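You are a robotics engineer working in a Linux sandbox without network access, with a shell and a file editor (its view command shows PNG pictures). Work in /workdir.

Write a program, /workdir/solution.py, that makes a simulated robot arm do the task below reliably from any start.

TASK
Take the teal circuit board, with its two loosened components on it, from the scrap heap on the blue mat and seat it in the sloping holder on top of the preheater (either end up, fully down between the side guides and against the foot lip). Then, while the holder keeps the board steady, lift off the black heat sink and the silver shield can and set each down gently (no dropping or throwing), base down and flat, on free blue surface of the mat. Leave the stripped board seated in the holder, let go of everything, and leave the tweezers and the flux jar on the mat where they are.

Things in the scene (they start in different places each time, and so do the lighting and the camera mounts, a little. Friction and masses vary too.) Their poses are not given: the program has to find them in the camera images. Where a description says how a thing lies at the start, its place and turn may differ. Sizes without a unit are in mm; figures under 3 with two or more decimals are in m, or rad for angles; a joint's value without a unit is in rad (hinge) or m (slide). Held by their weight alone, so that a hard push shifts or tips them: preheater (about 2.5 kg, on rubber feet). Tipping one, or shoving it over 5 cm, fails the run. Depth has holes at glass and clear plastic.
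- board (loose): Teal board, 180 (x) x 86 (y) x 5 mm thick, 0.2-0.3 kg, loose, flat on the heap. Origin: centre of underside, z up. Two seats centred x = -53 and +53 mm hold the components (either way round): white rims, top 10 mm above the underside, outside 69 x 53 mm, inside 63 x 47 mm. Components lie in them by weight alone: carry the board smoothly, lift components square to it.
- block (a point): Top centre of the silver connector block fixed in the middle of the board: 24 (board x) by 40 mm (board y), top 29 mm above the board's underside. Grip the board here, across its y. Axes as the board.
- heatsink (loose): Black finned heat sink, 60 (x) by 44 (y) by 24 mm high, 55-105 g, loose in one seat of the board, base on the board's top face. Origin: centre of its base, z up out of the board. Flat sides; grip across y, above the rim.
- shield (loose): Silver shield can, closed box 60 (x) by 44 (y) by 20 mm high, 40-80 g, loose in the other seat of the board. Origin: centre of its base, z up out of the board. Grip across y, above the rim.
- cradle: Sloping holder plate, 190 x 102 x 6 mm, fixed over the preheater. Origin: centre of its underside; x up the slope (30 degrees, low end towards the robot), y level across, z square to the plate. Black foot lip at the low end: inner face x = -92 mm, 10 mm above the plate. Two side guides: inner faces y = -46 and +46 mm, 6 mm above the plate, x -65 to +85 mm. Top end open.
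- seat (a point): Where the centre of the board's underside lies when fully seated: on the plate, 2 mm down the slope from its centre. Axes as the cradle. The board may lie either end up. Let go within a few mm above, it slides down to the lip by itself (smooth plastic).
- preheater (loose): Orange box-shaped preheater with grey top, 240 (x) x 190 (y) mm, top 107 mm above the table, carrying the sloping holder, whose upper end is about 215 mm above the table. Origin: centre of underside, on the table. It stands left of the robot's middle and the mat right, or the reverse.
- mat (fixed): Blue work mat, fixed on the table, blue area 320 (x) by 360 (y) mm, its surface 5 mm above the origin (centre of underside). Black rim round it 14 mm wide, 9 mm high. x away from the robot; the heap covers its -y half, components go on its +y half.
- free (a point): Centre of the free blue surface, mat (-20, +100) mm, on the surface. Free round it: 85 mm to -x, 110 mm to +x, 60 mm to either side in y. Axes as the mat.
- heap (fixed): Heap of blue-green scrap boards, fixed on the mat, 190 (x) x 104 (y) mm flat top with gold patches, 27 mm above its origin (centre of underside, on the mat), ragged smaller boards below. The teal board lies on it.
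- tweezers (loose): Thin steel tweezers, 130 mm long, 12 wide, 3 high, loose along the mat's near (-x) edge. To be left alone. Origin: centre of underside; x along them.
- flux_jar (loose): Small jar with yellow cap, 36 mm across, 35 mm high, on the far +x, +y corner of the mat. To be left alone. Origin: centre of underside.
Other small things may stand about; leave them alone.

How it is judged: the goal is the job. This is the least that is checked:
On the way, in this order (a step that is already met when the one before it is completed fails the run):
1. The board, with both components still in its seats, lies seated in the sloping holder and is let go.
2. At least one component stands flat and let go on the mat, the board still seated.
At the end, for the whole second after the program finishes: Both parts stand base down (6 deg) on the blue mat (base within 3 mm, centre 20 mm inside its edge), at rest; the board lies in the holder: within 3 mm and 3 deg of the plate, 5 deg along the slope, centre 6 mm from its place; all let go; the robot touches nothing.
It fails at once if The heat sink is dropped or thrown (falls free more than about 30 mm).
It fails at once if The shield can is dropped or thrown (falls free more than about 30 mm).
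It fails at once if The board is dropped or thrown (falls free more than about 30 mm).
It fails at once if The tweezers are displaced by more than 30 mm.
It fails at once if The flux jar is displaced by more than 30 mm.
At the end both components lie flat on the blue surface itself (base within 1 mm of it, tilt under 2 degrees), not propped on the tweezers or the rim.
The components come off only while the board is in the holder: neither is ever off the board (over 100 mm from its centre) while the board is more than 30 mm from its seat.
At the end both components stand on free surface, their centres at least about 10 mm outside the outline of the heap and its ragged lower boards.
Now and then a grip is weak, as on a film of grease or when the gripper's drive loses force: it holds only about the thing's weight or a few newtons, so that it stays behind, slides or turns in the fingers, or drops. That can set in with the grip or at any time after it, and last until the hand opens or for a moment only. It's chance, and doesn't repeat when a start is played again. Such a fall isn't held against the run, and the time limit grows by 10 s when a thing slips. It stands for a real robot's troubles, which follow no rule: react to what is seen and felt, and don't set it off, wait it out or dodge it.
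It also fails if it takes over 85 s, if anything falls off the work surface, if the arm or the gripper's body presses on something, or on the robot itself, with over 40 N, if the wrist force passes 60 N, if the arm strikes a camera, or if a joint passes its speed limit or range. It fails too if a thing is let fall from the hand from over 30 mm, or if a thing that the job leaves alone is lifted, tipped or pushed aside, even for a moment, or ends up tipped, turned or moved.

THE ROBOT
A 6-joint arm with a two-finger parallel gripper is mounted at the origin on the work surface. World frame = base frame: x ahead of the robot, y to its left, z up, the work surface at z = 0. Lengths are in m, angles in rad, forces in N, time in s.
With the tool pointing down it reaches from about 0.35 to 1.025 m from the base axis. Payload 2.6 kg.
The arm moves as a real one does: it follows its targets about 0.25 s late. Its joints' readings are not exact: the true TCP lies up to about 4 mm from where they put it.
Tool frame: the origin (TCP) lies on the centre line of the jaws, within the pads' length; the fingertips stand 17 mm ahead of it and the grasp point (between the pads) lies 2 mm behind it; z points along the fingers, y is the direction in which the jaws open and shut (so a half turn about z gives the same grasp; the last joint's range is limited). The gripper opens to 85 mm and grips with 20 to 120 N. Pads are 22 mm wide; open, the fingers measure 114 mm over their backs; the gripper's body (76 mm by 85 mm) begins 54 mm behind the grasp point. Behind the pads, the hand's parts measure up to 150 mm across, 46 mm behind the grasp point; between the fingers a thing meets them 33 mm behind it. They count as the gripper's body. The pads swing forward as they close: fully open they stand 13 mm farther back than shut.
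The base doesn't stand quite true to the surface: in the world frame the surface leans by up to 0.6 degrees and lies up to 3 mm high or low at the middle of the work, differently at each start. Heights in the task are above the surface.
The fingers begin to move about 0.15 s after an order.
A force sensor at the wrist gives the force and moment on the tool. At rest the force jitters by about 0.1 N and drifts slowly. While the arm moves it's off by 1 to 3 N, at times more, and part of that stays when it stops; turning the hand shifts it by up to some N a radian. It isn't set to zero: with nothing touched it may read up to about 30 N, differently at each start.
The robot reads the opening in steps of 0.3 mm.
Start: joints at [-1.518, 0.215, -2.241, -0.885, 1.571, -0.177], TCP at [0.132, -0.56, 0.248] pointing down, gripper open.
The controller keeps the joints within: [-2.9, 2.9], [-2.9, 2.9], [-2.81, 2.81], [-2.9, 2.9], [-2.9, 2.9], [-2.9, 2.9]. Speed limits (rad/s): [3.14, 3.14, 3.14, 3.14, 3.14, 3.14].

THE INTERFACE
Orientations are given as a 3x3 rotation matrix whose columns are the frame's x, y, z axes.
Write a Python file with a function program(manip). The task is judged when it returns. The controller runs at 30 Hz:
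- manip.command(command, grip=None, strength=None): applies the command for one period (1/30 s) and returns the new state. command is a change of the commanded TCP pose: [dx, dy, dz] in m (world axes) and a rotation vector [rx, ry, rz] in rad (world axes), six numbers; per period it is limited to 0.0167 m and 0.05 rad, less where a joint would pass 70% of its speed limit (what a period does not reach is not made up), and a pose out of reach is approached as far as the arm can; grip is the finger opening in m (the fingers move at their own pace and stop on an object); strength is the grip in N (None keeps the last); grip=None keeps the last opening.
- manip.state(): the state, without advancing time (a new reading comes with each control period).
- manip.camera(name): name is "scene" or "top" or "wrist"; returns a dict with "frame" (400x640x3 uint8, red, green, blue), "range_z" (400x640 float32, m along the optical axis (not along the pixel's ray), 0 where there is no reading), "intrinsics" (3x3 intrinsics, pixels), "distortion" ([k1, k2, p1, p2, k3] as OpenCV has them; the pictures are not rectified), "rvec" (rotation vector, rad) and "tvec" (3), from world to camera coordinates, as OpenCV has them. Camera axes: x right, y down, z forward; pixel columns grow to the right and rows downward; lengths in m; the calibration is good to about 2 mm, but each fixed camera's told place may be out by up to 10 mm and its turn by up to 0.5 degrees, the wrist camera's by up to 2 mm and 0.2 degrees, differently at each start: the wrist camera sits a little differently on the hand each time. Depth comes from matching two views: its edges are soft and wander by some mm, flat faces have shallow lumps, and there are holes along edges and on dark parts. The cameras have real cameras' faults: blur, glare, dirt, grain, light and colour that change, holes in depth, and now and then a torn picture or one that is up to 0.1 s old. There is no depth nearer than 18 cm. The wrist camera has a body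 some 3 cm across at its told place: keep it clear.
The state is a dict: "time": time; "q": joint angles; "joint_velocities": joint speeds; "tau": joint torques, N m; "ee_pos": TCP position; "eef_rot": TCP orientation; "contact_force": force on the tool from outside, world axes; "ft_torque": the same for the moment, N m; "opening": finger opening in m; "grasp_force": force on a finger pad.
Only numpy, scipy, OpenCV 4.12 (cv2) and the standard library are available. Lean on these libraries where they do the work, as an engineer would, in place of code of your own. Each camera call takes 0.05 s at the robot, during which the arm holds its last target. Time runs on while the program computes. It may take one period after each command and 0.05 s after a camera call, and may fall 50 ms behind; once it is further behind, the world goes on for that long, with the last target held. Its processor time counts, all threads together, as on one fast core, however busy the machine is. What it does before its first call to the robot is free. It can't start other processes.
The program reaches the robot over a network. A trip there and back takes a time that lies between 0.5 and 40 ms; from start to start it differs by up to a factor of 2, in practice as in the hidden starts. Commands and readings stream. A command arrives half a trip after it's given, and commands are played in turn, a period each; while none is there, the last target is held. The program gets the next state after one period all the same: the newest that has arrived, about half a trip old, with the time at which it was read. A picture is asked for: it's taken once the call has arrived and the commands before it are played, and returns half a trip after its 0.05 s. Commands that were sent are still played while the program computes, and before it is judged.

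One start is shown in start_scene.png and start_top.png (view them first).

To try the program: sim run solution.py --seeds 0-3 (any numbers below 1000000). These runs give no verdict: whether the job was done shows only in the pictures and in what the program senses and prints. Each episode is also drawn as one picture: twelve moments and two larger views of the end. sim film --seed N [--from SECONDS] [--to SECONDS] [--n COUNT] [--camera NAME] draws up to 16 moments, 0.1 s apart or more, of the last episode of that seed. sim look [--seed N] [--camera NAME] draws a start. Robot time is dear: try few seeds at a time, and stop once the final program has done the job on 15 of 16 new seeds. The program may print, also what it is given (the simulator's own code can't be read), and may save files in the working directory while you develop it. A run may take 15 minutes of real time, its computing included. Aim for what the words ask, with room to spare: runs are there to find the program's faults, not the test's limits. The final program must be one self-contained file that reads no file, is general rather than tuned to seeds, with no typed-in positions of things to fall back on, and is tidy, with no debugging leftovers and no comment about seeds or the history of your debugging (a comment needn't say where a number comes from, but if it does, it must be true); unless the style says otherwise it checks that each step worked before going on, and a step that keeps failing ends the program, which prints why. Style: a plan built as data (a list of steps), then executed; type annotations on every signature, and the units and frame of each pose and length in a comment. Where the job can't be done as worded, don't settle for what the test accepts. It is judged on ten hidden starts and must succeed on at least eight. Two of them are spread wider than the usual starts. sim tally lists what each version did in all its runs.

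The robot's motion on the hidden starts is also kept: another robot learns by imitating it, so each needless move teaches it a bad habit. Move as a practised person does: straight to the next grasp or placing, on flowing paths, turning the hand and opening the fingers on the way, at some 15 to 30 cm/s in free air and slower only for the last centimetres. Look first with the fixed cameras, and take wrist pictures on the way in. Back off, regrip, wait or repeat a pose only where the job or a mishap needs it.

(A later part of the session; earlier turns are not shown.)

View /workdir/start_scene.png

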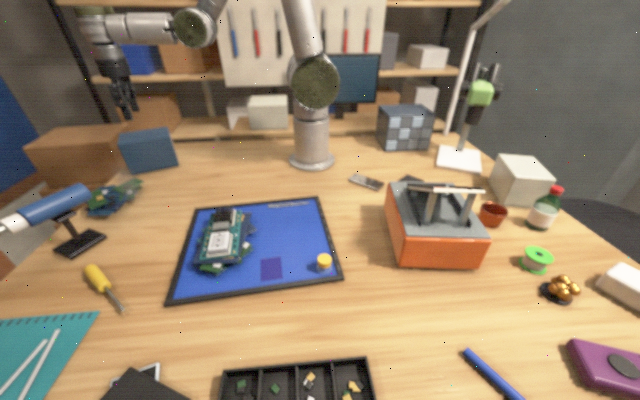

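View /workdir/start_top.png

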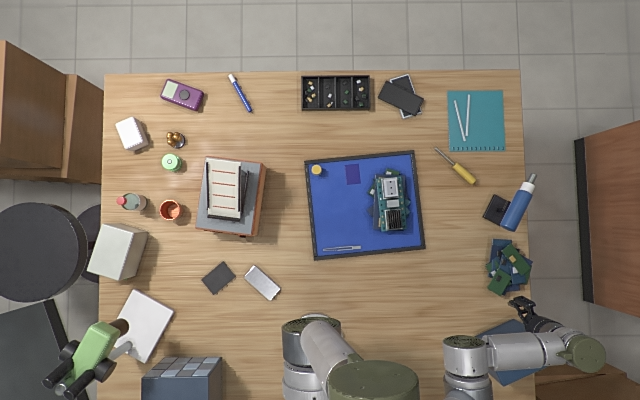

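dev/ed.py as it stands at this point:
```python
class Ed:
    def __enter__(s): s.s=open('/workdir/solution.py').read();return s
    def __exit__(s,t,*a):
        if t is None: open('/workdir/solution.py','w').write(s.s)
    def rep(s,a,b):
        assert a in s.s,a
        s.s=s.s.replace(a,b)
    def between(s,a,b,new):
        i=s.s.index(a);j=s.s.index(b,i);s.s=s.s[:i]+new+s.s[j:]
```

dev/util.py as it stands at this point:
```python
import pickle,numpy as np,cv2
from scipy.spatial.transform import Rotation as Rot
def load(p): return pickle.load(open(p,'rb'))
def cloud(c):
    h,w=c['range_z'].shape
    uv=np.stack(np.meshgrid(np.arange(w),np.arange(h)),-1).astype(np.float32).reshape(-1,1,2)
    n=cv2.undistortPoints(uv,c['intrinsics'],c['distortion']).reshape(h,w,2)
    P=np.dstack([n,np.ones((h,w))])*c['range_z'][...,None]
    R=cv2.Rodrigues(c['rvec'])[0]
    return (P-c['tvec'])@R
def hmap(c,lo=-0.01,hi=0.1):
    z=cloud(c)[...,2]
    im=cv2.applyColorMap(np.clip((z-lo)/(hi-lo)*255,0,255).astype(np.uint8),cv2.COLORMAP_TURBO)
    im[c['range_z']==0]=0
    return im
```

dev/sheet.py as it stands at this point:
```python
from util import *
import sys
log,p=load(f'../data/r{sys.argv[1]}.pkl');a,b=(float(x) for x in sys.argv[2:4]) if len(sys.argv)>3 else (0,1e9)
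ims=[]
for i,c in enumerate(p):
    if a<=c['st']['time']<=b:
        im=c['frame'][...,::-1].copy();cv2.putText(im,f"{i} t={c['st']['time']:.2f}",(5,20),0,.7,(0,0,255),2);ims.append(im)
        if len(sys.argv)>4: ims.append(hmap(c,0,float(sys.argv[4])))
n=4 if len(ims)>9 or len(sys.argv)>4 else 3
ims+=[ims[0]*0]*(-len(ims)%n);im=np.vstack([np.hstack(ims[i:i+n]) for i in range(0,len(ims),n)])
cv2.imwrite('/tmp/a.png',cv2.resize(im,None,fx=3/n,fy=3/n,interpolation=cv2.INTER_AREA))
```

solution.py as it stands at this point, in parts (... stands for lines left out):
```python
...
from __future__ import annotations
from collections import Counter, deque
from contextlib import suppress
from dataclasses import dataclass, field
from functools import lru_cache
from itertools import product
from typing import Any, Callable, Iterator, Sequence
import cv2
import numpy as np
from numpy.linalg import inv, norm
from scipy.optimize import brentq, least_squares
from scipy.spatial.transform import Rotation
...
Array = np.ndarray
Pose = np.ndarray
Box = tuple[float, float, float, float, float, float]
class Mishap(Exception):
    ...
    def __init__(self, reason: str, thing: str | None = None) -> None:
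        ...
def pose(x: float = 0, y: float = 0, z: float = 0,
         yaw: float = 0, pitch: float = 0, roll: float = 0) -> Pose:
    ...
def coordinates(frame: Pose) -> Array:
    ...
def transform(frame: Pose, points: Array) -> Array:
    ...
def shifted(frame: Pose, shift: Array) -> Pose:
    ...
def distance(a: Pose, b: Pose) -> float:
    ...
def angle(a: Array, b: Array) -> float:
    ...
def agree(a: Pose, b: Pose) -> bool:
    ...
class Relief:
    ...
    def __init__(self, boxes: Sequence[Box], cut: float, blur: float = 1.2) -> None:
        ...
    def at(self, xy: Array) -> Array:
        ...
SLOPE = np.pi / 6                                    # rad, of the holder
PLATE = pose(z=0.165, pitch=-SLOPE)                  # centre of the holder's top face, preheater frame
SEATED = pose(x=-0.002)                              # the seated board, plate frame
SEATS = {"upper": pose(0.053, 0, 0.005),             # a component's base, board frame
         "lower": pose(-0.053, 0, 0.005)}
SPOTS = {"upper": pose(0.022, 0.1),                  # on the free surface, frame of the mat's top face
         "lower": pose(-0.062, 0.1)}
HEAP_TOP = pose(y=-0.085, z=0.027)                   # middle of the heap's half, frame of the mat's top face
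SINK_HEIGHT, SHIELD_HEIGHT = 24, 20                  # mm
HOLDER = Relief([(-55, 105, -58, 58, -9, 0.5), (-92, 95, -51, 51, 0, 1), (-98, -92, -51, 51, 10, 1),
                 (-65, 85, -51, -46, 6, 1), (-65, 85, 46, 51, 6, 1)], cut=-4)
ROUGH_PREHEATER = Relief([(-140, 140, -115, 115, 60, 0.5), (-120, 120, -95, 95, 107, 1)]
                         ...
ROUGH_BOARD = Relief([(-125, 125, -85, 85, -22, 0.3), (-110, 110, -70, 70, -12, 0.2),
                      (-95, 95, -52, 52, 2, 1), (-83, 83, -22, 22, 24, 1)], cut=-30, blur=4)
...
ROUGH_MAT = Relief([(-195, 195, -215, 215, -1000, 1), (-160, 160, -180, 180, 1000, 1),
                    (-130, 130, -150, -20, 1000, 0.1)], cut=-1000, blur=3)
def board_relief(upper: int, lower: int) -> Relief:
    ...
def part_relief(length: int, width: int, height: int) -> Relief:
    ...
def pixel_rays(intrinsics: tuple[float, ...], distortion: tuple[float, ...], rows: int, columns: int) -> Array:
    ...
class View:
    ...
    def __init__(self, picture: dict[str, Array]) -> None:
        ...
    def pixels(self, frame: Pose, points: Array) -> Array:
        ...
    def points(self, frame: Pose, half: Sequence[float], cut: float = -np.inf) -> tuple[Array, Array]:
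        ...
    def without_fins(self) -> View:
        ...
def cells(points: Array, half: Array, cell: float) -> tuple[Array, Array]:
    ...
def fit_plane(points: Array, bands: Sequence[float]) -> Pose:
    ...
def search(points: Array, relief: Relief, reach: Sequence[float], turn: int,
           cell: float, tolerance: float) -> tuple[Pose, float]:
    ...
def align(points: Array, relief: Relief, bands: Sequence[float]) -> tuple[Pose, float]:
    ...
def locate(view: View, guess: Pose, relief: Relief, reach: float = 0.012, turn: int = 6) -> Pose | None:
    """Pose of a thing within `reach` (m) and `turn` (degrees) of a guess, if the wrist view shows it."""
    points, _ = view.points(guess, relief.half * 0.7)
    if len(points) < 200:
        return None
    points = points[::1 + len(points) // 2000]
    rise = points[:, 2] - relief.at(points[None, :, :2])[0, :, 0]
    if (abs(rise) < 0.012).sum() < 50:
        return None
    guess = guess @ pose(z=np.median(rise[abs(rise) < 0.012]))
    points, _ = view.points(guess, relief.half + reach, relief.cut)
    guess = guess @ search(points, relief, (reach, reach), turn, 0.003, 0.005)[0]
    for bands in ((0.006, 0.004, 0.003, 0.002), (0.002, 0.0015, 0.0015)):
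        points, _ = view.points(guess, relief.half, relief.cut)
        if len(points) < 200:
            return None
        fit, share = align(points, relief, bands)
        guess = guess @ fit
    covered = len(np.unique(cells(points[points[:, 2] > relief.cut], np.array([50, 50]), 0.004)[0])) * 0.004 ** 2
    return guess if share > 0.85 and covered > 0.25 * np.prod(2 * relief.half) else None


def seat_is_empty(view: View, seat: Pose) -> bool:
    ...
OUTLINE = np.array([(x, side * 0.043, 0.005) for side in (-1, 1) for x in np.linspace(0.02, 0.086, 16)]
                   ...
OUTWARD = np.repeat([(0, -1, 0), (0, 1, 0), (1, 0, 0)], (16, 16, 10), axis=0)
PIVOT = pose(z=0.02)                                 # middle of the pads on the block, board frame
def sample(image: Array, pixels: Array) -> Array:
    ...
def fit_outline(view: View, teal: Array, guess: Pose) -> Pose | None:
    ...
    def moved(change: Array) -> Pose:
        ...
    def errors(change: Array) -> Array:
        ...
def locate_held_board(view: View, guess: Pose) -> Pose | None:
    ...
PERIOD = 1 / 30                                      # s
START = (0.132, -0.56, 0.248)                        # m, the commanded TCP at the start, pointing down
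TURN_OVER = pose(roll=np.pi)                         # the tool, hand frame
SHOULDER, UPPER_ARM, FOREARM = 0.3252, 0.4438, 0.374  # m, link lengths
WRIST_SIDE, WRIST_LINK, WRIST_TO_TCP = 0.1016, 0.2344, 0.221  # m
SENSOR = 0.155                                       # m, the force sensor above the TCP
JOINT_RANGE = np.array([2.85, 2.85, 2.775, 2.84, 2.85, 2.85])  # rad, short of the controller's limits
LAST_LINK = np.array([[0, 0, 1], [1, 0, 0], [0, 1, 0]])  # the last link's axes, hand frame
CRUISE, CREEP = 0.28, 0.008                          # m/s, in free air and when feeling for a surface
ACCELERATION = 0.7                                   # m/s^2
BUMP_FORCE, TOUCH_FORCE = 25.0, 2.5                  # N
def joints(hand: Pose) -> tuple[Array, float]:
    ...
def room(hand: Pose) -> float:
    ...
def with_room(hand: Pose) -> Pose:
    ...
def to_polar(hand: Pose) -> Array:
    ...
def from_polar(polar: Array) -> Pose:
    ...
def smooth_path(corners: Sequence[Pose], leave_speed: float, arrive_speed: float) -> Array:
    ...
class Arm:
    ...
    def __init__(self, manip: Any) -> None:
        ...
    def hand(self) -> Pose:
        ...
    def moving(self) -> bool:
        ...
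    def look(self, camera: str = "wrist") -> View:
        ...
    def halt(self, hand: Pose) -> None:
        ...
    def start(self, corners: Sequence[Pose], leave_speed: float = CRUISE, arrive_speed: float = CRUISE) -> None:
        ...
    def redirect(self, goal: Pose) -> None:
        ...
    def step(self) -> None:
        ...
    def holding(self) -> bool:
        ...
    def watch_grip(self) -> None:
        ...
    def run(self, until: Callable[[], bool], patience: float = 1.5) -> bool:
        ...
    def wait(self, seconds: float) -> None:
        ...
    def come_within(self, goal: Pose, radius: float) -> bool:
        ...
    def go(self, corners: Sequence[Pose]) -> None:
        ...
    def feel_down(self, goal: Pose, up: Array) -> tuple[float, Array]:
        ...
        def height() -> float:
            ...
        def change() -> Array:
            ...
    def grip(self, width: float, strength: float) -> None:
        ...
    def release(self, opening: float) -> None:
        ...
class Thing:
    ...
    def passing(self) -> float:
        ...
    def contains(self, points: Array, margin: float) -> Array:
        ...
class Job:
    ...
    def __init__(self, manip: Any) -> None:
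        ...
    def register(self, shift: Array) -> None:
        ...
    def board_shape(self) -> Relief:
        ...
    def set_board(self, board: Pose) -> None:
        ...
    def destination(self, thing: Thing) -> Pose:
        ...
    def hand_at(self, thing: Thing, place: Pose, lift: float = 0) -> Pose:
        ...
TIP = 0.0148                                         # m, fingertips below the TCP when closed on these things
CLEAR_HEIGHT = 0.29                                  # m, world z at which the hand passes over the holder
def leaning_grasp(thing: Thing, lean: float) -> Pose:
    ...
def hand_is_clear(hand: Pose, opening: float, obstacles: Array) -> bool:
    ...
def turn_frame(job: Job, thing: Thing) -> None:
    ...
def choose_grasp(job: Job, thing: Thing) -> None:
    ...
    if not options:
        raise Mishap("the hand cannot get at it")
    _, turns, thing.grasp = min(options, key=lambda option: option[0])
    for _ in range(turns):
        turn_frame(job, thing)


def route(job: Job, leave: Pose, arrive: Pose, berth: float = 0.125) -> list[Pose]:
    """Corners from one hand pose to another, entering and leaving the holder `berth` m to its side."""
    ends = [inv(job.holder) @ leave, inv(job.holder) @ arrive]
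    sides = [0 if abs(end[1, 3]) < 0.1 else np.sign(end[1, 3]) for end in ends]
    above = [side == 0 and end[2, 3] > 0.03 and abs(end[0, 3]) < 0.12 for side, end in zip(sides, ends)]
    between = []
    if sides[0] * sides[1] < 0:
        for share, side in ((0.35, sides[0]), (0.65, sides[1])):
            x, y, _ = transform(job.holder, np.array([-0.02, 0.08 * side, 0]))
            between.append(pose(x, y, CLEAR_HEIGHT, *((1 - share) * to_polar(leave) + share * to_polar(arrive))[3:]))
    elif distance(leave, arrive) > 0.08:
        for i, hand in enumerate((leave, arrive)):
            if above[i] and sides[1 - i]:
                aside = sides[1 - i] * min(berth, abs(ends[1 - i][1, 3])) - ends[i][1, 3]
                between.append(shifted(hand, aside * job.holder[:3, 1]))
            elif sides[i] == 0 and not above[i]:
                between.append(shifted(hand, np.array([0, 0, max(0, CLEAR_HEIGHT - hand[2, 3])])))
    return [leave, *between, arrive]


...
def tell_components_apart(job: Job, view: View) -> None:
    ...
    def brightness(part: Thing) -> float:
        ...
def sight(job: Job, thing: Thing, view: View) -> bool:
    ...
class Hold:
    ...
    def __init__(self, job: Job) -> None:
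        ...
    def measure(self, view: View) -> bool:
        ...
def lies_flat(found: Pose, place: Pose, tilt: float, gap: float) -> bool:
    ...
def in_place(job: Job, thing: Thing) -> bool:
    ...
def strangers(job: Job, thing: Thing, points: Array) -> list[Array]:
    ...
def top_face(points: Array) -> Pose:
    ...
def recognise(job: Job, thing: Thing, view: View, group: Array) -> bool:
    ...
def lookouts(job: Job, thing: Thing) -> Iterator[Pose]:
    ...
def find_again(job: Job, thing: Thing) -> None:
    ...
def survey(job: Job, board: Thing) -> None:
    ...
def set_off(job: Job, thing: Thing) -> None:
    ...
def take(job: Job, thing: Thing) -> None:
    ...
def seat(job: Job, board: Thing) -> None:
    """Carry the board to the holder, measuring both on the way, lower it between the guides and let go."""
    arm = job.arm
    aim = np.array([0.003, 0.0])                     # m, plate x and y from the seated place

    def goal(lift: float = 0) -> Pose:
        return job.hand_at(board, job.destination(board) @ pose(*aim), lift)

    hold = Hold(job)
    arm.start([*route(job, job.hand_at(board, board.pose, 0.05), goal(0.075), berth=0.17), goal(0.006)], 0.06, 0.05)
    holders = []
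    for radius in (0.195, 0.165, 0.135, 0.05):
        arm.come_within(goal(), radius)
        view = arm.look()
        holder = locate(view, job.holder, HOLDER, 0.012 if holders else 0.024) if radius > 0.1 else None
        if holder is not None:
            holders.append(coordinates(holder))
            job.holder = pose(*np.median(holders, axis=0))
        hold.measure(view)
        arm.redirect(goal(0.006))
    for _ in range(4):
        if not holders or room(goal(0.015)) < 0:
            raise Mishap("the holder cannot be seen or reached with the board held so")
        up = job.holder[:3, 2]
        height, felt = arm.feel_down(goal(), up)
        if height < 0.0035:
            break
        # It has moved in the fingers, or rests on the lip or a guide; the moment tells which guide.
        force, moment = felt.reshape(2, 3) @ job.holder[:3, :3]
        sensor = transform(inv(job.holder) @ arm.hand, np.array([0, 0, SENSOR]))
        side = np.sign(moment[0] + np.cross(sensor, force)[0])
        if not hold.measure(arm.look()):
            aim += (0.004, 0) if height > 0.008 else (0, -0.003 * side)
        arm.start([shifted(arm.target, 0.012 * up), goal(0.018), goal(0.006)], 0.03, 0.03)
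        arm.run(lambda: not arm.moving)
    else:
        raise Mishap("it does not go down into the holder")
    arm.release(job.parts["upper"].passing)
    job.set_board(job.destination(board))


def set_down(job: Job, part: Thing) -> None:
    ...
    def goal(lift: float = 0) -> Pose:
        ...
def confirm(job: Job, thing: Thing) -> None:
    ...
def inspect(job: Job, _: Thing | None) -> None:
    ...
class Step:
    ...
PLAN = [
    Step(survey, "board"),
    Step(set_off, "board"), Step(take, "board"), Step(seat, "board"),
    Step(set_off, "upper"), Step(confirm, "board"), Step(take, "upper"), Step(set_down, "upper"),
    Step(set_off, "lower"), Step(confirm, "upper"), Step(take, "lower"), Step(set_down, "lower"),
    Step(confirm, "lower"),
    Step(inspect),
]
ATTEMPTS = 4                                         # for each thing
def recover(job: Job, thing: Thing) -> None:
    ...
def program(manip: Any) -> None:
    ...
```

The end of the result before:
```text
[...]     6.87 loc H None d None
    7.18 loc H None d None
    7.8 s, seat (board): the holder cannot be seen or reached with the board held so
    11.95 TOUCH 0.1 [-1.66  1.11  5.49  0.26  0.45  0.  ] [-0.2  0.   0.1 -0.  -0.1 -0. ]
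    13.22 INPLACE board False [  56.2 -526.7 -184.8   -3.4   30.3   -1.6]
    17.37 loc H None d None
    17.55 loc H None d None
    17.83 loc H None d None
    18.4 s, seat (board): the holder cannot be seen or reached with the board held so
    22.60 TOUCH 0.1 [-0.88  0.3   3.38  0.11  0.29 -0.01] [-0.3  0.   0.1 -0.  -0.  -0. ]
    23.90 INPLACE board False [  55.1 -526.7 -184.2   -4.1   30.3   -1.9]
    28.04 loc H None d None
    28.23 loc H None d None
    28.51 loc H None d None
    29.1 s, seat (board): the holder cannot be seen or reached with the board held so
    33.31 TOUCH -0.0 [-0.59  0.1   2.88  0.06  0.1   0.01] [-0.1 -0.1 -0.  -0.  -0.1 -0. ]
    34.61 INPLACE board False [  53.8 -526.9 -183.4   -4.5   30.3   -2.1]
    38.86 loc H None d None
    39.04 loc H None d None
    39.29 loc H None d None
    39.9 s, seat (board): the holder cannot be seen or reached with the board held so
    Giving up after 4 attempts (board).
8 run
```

```bash
cd /workdir/dev; sed -n '/^seed 15: /,/7.8 s/p' /tmp/full.txt; python3 sheet.py 15 5 8 .23; cp /tmp/a.png /tmp/b.png; python3 sheet.py 8 5 8 .23; python3 -c "
import cv2,numpy as np;cv2.imwrite('/tmp/a.png',np.vstack([cv2.imread('/tmp/b.png'),cv2.imread('/tmp/a.png')]))"
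```

View /tmp/a.png

```text
seed 15: ran (41.42 s, 0.34 s of it while the program computed)
  peaks (forces smoothed over 0.04 s; joint_speed as a share of its limit): {'wrist_N': 5.73, 'joint_speed': 0.26}
  printed:
    2.42 loc B [ 568.2 -303.    28.7   -5.5    0.5    0.8] d [ 0.8 -1.6 -0.2 -2.5  0.4  0.3]
    2.95 loc B [ 567.8 -303.6   28.7   -5.7    0.4    0.6] d [-0.3 -0.6  0.1 -0.2 -0.1 -0.2]
    4.40 GRIP 38.8 60.0 pitch 0.3
    6.72 loc H None d None
    6.72   held [ 0.6  1.1 -4.   0.1  1.1 -0. ]
    6.87 loc H None d None
    6.87   held [-0.   0.1 -0.5 -0.2 -0.5  0. ]
    7.18 loc H None d None
    7.18   held [ 0.1 -0.  -0.9  0.  -0.5  0. ]
    7.80   held [-0.1  0.1 -0.2 -0.1 -0.2  0. ]
    7.8 s, seat (board): the holder cannot be seen or reached with the board held so
```

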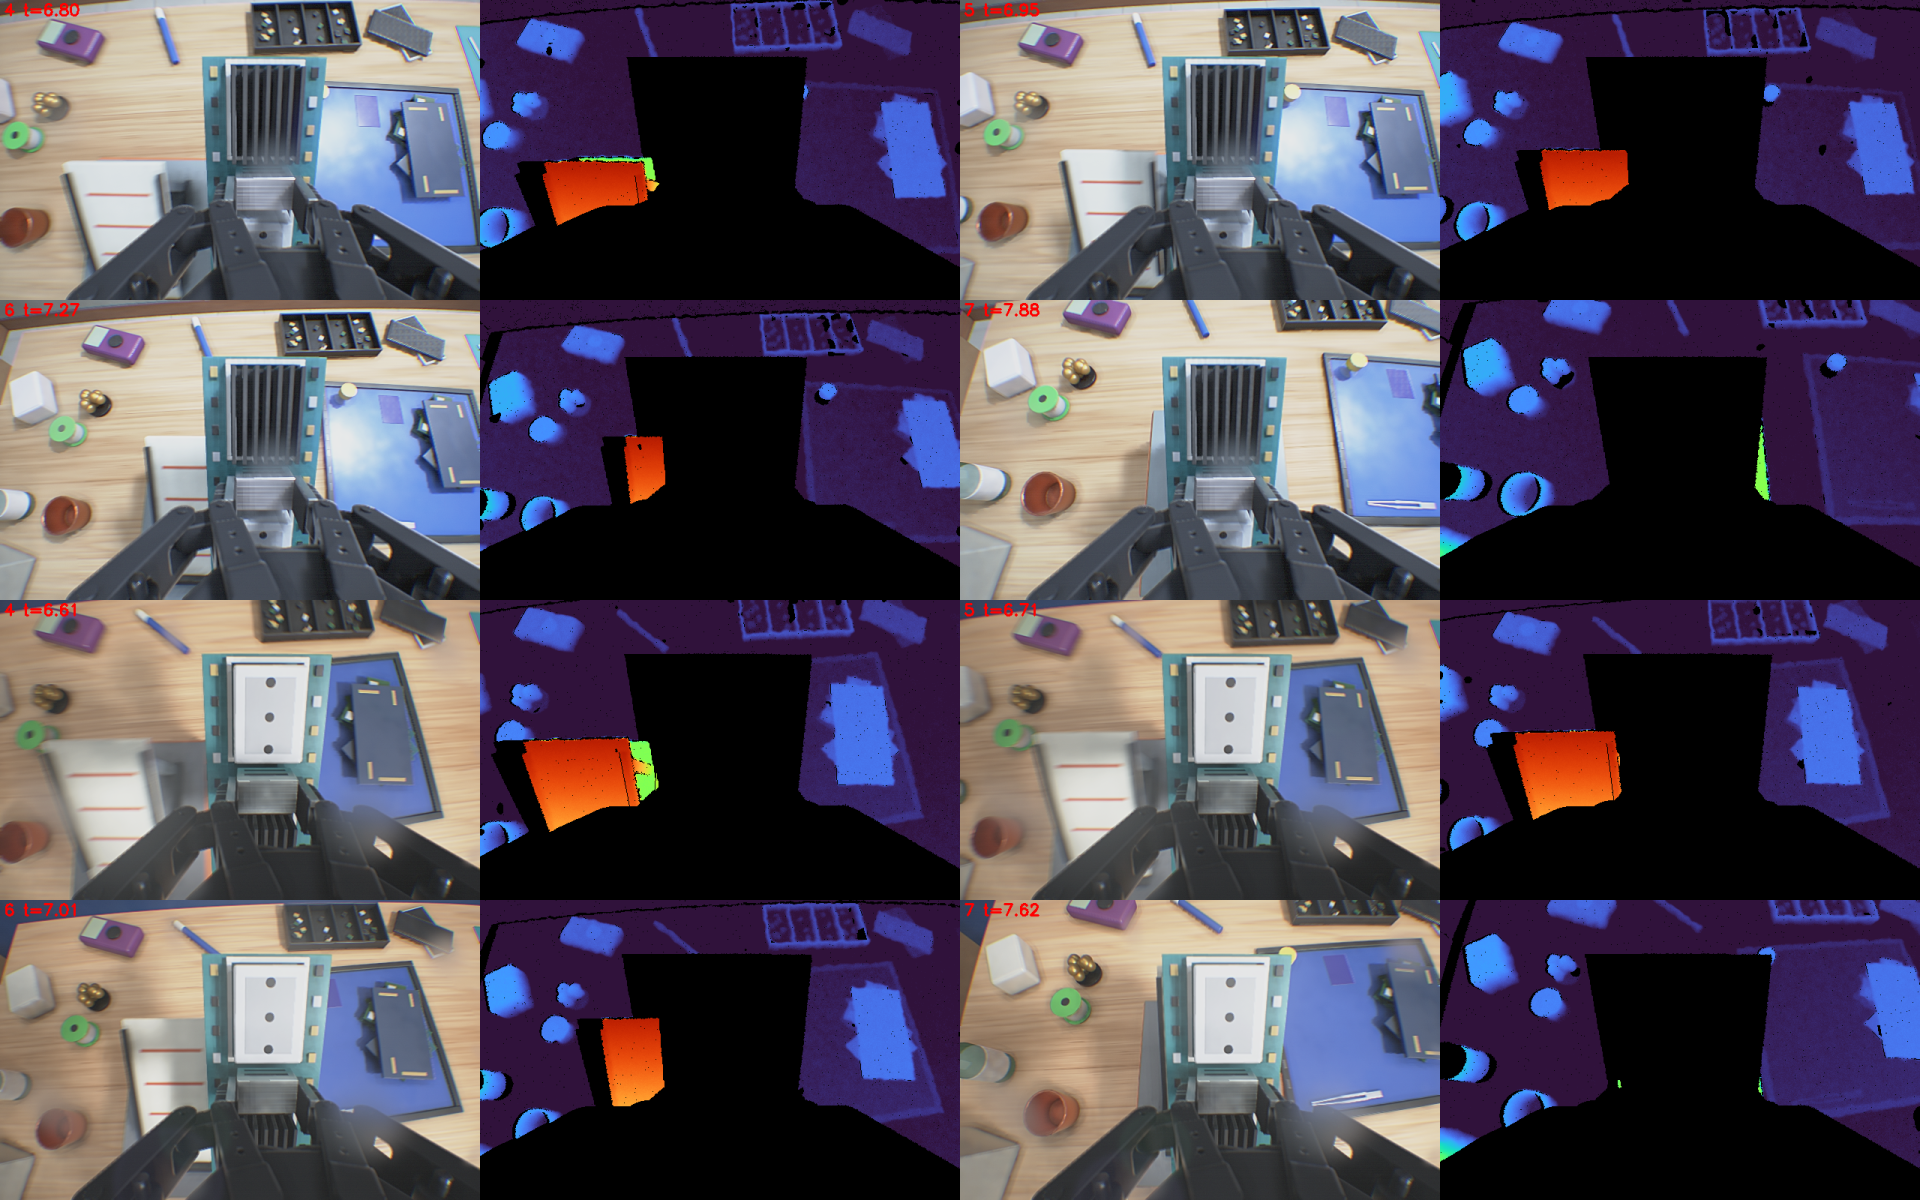

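```bash
cd /workdir/dev; python3 - <<'E'
from ed import Ed
with Ed() as e:
    e.rep('''def route(job''','''def untilted(hand: Pose) -> Pose:
    """The hand pose, tilted back towards the vertical as far as the arm needs for room there."""
    for share in np.linspace(1, 0, 11):
        eased = pose(*coordinates(hand) * (1, 1, 1, 1, share, share))
        if room(eased) > 0.05:
            break
    return eased


def route(job''')
    e.rep("between.append(shifted(hand, aside * job.holder[:3, 1]))","between.append(untilted(shifted(hand, aside * job.holder[:3, 1])))")
    e.rep("relief.half * 0.7)","relief.half * (0.85, 0.7))")
E
cat > dry.py <<'E'
import sys;sys.path.insert(0,'..')
from util import load
import solution as S
from solution import *
from multiprocessing import Pool
np.set_printoptions(suppress=True,linewidth=220,precision=3)
_,P=load('../data/r15.pkl');MASK=cv2.morphologyEx((P[4]['range_z']>0).astype(np.uint8),cv2.MORPH_CLOSE,np.ones((15,15)))>0;PIC=P[4]
MOUNT=inv(pose(.0673,.0185,.127,*np.radians([-90,0,164.5])))
def box(x,y,z,n=5): return np.array(list(product(*(np.linspace(*a,n) for a in(x,y,z)))))
HAND=np.vstack([box((-.011,.011),(.03,.047),(-.012,.03),3),box((-.011,.011),(-.047,-.03),(-.012,.03),3),box((-.02,.02),(-.075,.075),(.03,.06)),box((-.04,.04),(-.043,.043),(.052,.22)),box((.05,.085),(-.02,.035),(.11,.145),3)])
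def sd(p,T,lo,hi):
    q=transform(inv(T),p);d=np.maximum(np.array(lo)-q,q-np.array(hi));return (norm(np.maximum(d,0),axis=1)+np.minimum(d.max(1),0)).min()
def run(seed):
    r=np.random.default_rng(seed);U=r.uniform
    while 1:
        side=r.choice([-1,1]);pre=pose(U(.41,.66),side*U(.08,.35),0,U(-.33,.33));mat=pose(U(.38,.62),-side*U(.06,.32),.005,U(-.17,.17))
        if sd(transform(pre,box((-.12,.12),(-.095,.095),(0,0),9)),mat,(-.174,-.194,-1),(.174,.194,1))>.01: break
    B=mat@pose(U(-.04,.04),U(-.1,-.075),.027,U(-.4,.4));tr=[];vis=[];cur={}
    class M:
        def __init__(s): s.c=pose(*START,yaw=-1.34);s.a=s.b=to_polar(s.c);s.q=deque([s.a]*3);s.t=0;s.o=.085;s.g=.085
        def state(s):
            T=from_polar(s.b)@TURN_OVER;return dict(time=s.t,ee_pos=T[:3,3],eef_rot=T[:3,:3],contact_force=np.zeros(3),ft_torque=np.zeros(3),opening=s.o,grasp_force=100)
        def command(s,c,g=None,st=None):
            s.c=shifted(s.c,c[:3]);s.c[:3,:3]=Rotation.from_rotvec(c[3:]).as_matrix()@s.c[:3,:3];s.q.append(to_polar(s.c))
            s.a=s.a+.28*(s.q.popleft()-s.a);s.b=s.b+.28*(s.a-s.b);s.t+=PERIOD
            if g is not None: s.o=g or cur['t'].width/1000
            tr.append((from_polar(s.b),cur['t'],cur['j'].arm.held_width>0,cur['t'].grasp,s.c));return s.state()
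        def camera(s,n):
            for _ in range(2): s.command(np.zeros(6))
            W=MOUNT@inv(from_polar(s.b));return dict(PIC,rvec=cv2.Rodrigues(W[:3,:3])[0],tvec=W[:3,3],range_z=PIC['range_z']*0)
    def loc(v,g,rel,*a):
        if rel is HOLDER:
            p=box((-.09,.09),(-.048,.048),(0,0),12)[::12];uv=v.pixels(g,p).astype(int);z=transform(v.world@g,p)[:,2]
            ok=(uv>=0).all(1)&(uv<(640,400)).all(1)&(z>.18);ok[ok]=MASK[uv[ok,1],uv[ok,0]];vis.append((ok.mean(),ok.reshape(12,12)[-1].mean()))
        return g
    S.locate=loc;S.locate_held_board=lambda v,g:g;S.seat_is_empty=lambda *a:False
    def fd(s,g,up): s.run(lambda:not s.moving);s.halt(g);s.wait(.6);s.among_things=True;return 0,np.zeros(6)
    Arm.feel_down=fd
    m=M();j=Job(m);cur.update(j=j,t=j.board);j.mat=mat;j.holder=pre@PLATE;j.set_board(B);j.parts['upper'].height=24;j.parts['lower'].height=20
    try:
        for st in PLAN[1:]:
            t=j.things.get(st.thing)
            if st.action is not confirm and t: cur['t']=t
            st.action(j,t)
    except Mishap as e: return seed,str(e)+f' {st.thing} {coordinates(pre)}'
    c=dict(hand=9,load=9,link=9,cmdroom=9);H=j.holder
    for h,t,held,g,cm in tr[::2]:
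        near=lambda T,d:distance(h,T@g)<d
        obs=[(pre,(-.12,-.095,0),(.12,.095,.107)),(mat,(.11,.13,0),(.15,.17,.035))]
        inH=inv(H)@h;onH=abs(inH[1,3])<.004 and inH[2,3]<.06
        hold=[] if onH else [(H,(-.098,-.051,-.006),(.095,.051,.01))]+([] if t is j.board else [(H,(-.085,-.022,0),(.083,.022,.029))] if not held else [(H,(-.014,-.02,0),(.01,.02,.029))])
        c['hand']=min(c['hand'],*(sd(transform(h,HAND),*o) for o in obs+hold))
        if held:
            p=transform(h@inv(g),box((-.09,.09),(-.043,.043),(0,.005),7) if t is j.board else box((-.03,.03),(-.022,.022),(0,.02),4))
            c['load']=min(c['load'],*(sd(p,*o) for o in obs+hold+([] if t is j.board else[(mat,(-.13,-.17,0),(.13,0,.027))])))
        q,out=joints(h);ax=np.array([-np.sin(q[0]),np.cos(q[0]),0]);w=h[:3,3]+.221*h[:3,2];th=q[1]-q[2]+q[3]
        d=pose(yaw=q[0],pitch=th)[:3,2];j4=w-.2344*d
        pts=np.vstack([np.linspace(w,j4,6),np.linspace(j4,j4-.15*ax,4)])
        c['link']=min(c['link'],*(sd(pts,*o)-.05 for o in[obs[0],(H,(-.098,-.051,-.006),(.095,.051,.01))]))
        c['cmdroom']=min(c['cmdroom'],room(cm))
    v=np.array(vis);return seed,np.r_[list(c.values()),v[:,0].max(),(v[:,0]*(v[:,1]>.3)).max(),m.t],coordinates(pre)[[0,1,3]],coordinates(B)[[0,1,3]],v[:,0]
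if __name__=='__main__':
    R=Pool(4).map(run,range(int(sys.argv[1])))
    for r in R:
        if len(r)==2: print(r)
    R=[r for r in R if len(r)>2];A=np.array([r[1] for r in R])
    for k,n in enumerate('hand load link cmdroom vis vistop'.split()):
        print(n,np.percentile(A[:,k],[0,5,50]))
        for i in np.argsort(A[:,k])[:3]: print('   ',*R[i])
    print(np.mean([r[4][:3] for r in R],0),A[:,-1].max())
E
time OPENBLAS_NUM_THREADS=1 python3 dry.py 200
```

```text
hand [0.006 0.018 0.021]
    37 [ 0.006  0.009  0.1   -0.     0.674  0.389 20.4  ] [ 0.426  0.13  -0.259] [ 0.547 -0.321 -0.333] [0.66  0.674 0.389]
    22 [ 0.016  0.011  0.133  0.     0.75   0.    19.833] [0.46  0.104 0.101] [ 0.529 -0.412  0.164] [0.75  0.729 0.417]
    122 [ 0.017  0.012  0.126  0.002  0.701  0.    20.433] [ 0.454  0.182 -0.192] [ 0.551 -0.272  0.432] [0.653 0.701 0.431]
load [0.007 0.011 0.012]
    156 [ 0.019  0.007  0.1    0.     0.819  0.819 19.667] [ 0.411  0.106 -0.282] [ 0.474 -0.347 -0.185] [0.819 0.681 0.326]
    37 [ 0.006  0.009  0.1   -0.     0.674  0.389 20.4  ] [ 0.426  0.13  -0.259] [ 0.547 -0.321 -0.333] [0.66  0.674 0.389]
    123 [ 0.017  0.01   0.15   0.     0.75   0.    22.6  ] [ 0.423 -0.139 -0.208] [0.416 0.19  0.456] [0.639 0.75  0.66 ]
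link [0.093 0.12  0.182]
    189 [ 0.021  0.012  0.093  0.     0.667  0.    22.333] [ 0.424 -0.146 -0.067] [ 0.595  0.085 -0.283] [0.542 0.667 0.625]
    156 [ 0.019  0.007  0.1    0.     0.819  0.819 19.667] [ 0.411  0.106 -0.282] [ 0.474 -0.347 -0.185] [0.819 0.681 0.326]
    37 [ 0.006  0.009  0.1   -0.     0.674  0.389 20.4  ] [ 0.426  0.13  -0.259] [ 0.547 -0.321 -0.333] [0.66  0.674 0.389]
cmdroom [-0.005 -0.     0.035]
    187 [ 0.024  0.014  0.167 -0.005  0.715  0.521 20.533] [ 0.498  0.216 -0.13 ] [ 0.562 -0.299 -0.302] [0.604 0.715 0.521]
    177 [ 0.023  0.013  0.126 -0.005  0.771  0.479 20.067] [0.488 0.24  0.026] [ 0.619 -0.196  0.209] [0.583 0.771 0.479]
    173 [ 0.021  0.01   0.149 -0.003  0.882  0.799 19.3  ] [ 0.537  0.156 -0.005] [ 0.447 -0.304  0.457] [0.882 0.799 0.458]
vis [0.66  0.694 0.826]
    72 [ 0.018  0.012  0.102  0.     0.66   0.    20.067] [0.423 0.159 0.299] [ 0.599 -0.238  0.113] [0.66  0.66  0.403]
    189 [ 0.021  0.012  0.093  0.     0.667  0.    22.333] [ 0.424 -0.146 -0.067] [ 0.595  0.085 -0.283] [0.542 0.667 0.625]
    37 [ 0.006  0.009  0.1   -0.     0.674  0.389 20.4  ] [ 0.426  0.13  -0.259] [ 0.547 -0.321 -0.333] [0.66  0.674 0.389]
vistop [0.    0.    0.806]
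    0 [ 0.018  0.012  0.115  0.005  0.715  0.    20.767] [ 0.477  0.091 -0.319] [ 0.597 -0.383  0.384] [0.597 0.715 0.451]
    2 [ 0.021  0.012  0.185  0.062  0.743  0.    21.967] [ 0.485  0.3   -0.269] [ 0.479 -0.338  0.02 ] [0.639 0.743 0.458]
    10 [ 0.021  0.012  0.163  0.033  0.701  0.    20.733] [ 0.462  0.304 -0.231] [ 0.536 -0.183  0.43 ] [0.604 0.701 0.472]
[0.759 0.755 0.54 ] 26.86666666666716

real	0m43.101s
user	2m36.877s
sys	0m0.317s
```

```bash
cd /workdir/dev; python3 - <<'E'
from ed import Ed
with Ed() as e:
    e.rep("eased = pose(*coordinates(hand) * (1, 1, 1, 1, share, share))","eased = pose(z=0.07 * (1 - share)) @ pose(*coordinates(hand) * (1, 1, 1, 1, share, share))")
    e.rep("The hand pose, tilted back towards the vertical as far as the arm needs for room there.","The hand pose, raised and tilted back towards the vertical as far as the arm needs for room there.")
    e.rep("goal(0.075), berth","goal(0.085), berth")
    e.rep("(0.195, 0.165, 0.135, 0.05)","(0.2, 0.175, 0.15, 0.05)")
E
sed -i 's/ok.reshape(12,12)\[-1\].mean()/ok.reshape(12,12)[[0,-1]].mean(1).max()/; s/,v\[:,0\]$/,v.T.round(2).tolist()/; s/np.mean(\[r\[4\]\[:3\] for r in R\],0)/np.percentile([np.array(r[4])[:,:3] for r in R],[2,20,50],axis=0)/' dry.py; OPENBLAS_NUM_THREADS=1 python3 dry.py 200
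```

```text
hand [0.016 0.018 0.021]
    72 [ 0.016  0.011  0.102  0.     0.833  0.833 20.467] [0.423 0.159 0.299] [ 0.599 -0.238  0.113] [[0.83, 0.78, 0.5], [1.0, 0.83, 0.5]]
    85 [ 0.016  0.012  0.182 -0.004  0.861  0.861 21.133] [ 0.528  0.205 -0.014] [ 0.596 -0.363 -0.071] [[0.86, 0.72, 0.4], [1.0, 0.75, 0.42]]
    175 [ 0.017  0.011  0.137  0.003  0.847  0.847 21.067] [ 0.467  0.148 -0.116] [ 0.592 -0.333  0.245] [[0.85, 0.51, 0.24], [0.92, 1.0, 1.0]]
load [0.008 0.011 0.012]
    113 [ 0.021  0.008  0.162 -0.     1.     1.    23.733] [ 0.448 -0.119  0.073] [0.464 0.221 0.166] [[1.0, 0.78, 0.51], [1.0, 1.0, 1.0]]
    156 [ 0.018  0.008  0.1    0.     0.424  0.424 20.567] [ 0.411  0.106 -0.282] [ 0.474 -0.347 -0.185] [[0.42, 0.16, 0.0], [0.5, 0.25, 0.0]]
    37 [ 0.019  0.008  0.1   -0.     0.569  0.569 21.2  ] [ 0.426  0.13  -0.259] [ 0.547 -0.321 -0.333] [[0.57, 0.22, 0.01], [0.67, 0.25, 0.08]]
link [0.093 0.12  0.182]
    189 [ 0.019  0.01   0.093  0.     0.903  0.903 22.967] [ 0.424 -0.146 -0.067] [ 0.595  0.085 -0.283] [[0.9, 0.78, 0.5], [1.0, 1.0, 1.0]]
    156 [ 0.018  0.008  0.1    0.     0.424  0.424 20.567] [ 0.411  0.106 -0.282] [ 0.474 -0.347 -0.185] [[0.42, 0.16, 0.0], [0.5, 0.25, 0.0]]
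    37 [ 0.019  0.008  0.1   -0.     0.569  0.569 21.2  ] [ 0.426  0.13  -0.259] [ 0.547 -0.321 -0.333] [[0.57, 0.22, 0.01], [0.67, 0.25, 0.08]]
cmdroom [-0.01  -0.001  0.037]
    177 [ 0.024  0.009  0.126 -0.01   0.986  0.986 20.533] [0.488 0.24  0.026] [ 0.619 -0.196  0.209] [[0.99, 0.68, 0.31], [1.0, 0.67, 0.33]]
    187 [ 0.024  0.013  0.167 -0.009  0.965  0.965 20.967] [ 0.498  0.216 -0.13 ] [ 0.562 -0.299 -0.302] [[0.97, 0.61, 0.27], [1.0, 0.67, 0.25]]
    166 [ 0.021  0.013  0.184 -0.006  0.861  0.861 22.733] [ 0.452  0.27  -0.177] [ 0.576 -0.326  0.327] [[0.86, 0.46, 0.18], [0.92, 0.5, 0.17]]
vis [0.424 0.771 0.91 ]
    156 [ 0.018  0.008  0.1    0.     0.424  0.424 20.567] [ 0.411  0.106 -0.282] [ 0.474 -0.347 -0.185] [[0.42, 0.16, 0.0], [0.5, 0.25, 0.0]]
    37 [ 0.019  0.008  0.1   -0.     0.569  0.569 21.2  ] [ 0.426  0.13  -0.259] [ 0.547 -0.321 -0.333] [[0.57, 0.22, 0.01], [0.67, 0.25, 0.08]]
    83 [ 0.021  0.01   0.149 -0.     0.688  0.688 20.433] [ 0.421  0.25  -0.127] [ 0.467 -0.215  0.209] [[0.69, 0.34, 0.1], [0.75, 0.33, 0.08]]
vistop [0.424 0.771 0.91 ]
    156 [ 0.018  0.008  0.1    0.     0.424  0.424 20.567] [ 0.411  0.106 -0.282] [ 0.474 -0.347 -0.185] [[0.42, 0.16, 0.0], [0.5, 0.25, 0.0]]
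    37 [ 0.019  0.008  0.1   -0.     0.569  0.569 21.2  ] [ 0.426  0.13  -0.259] [ 0.547 -0.321 -0.333] [[0.57, 0.22, 0.01], [0.67, 0.25, 0.08]]
    83 [ 0.021  0.01   0.149 -0.     0.688  0.688 20.433] [ 0.421  0.25  -0.127] [ 0.467 -0.215  0.209] [[0.69, 0.34, 0.1], [0.75, 0.33, 0.08]]
[[[0.619 0.4   0.129]
  [0.5   0.42  0.17 ]]

 [[0.828 0.688 0.418]
  [0.92  0.75  0.5  ]]

 [[0.9   0.75  0.5  ]
  [1.    0.83  0.58 ]]] 27.26666666666718
```

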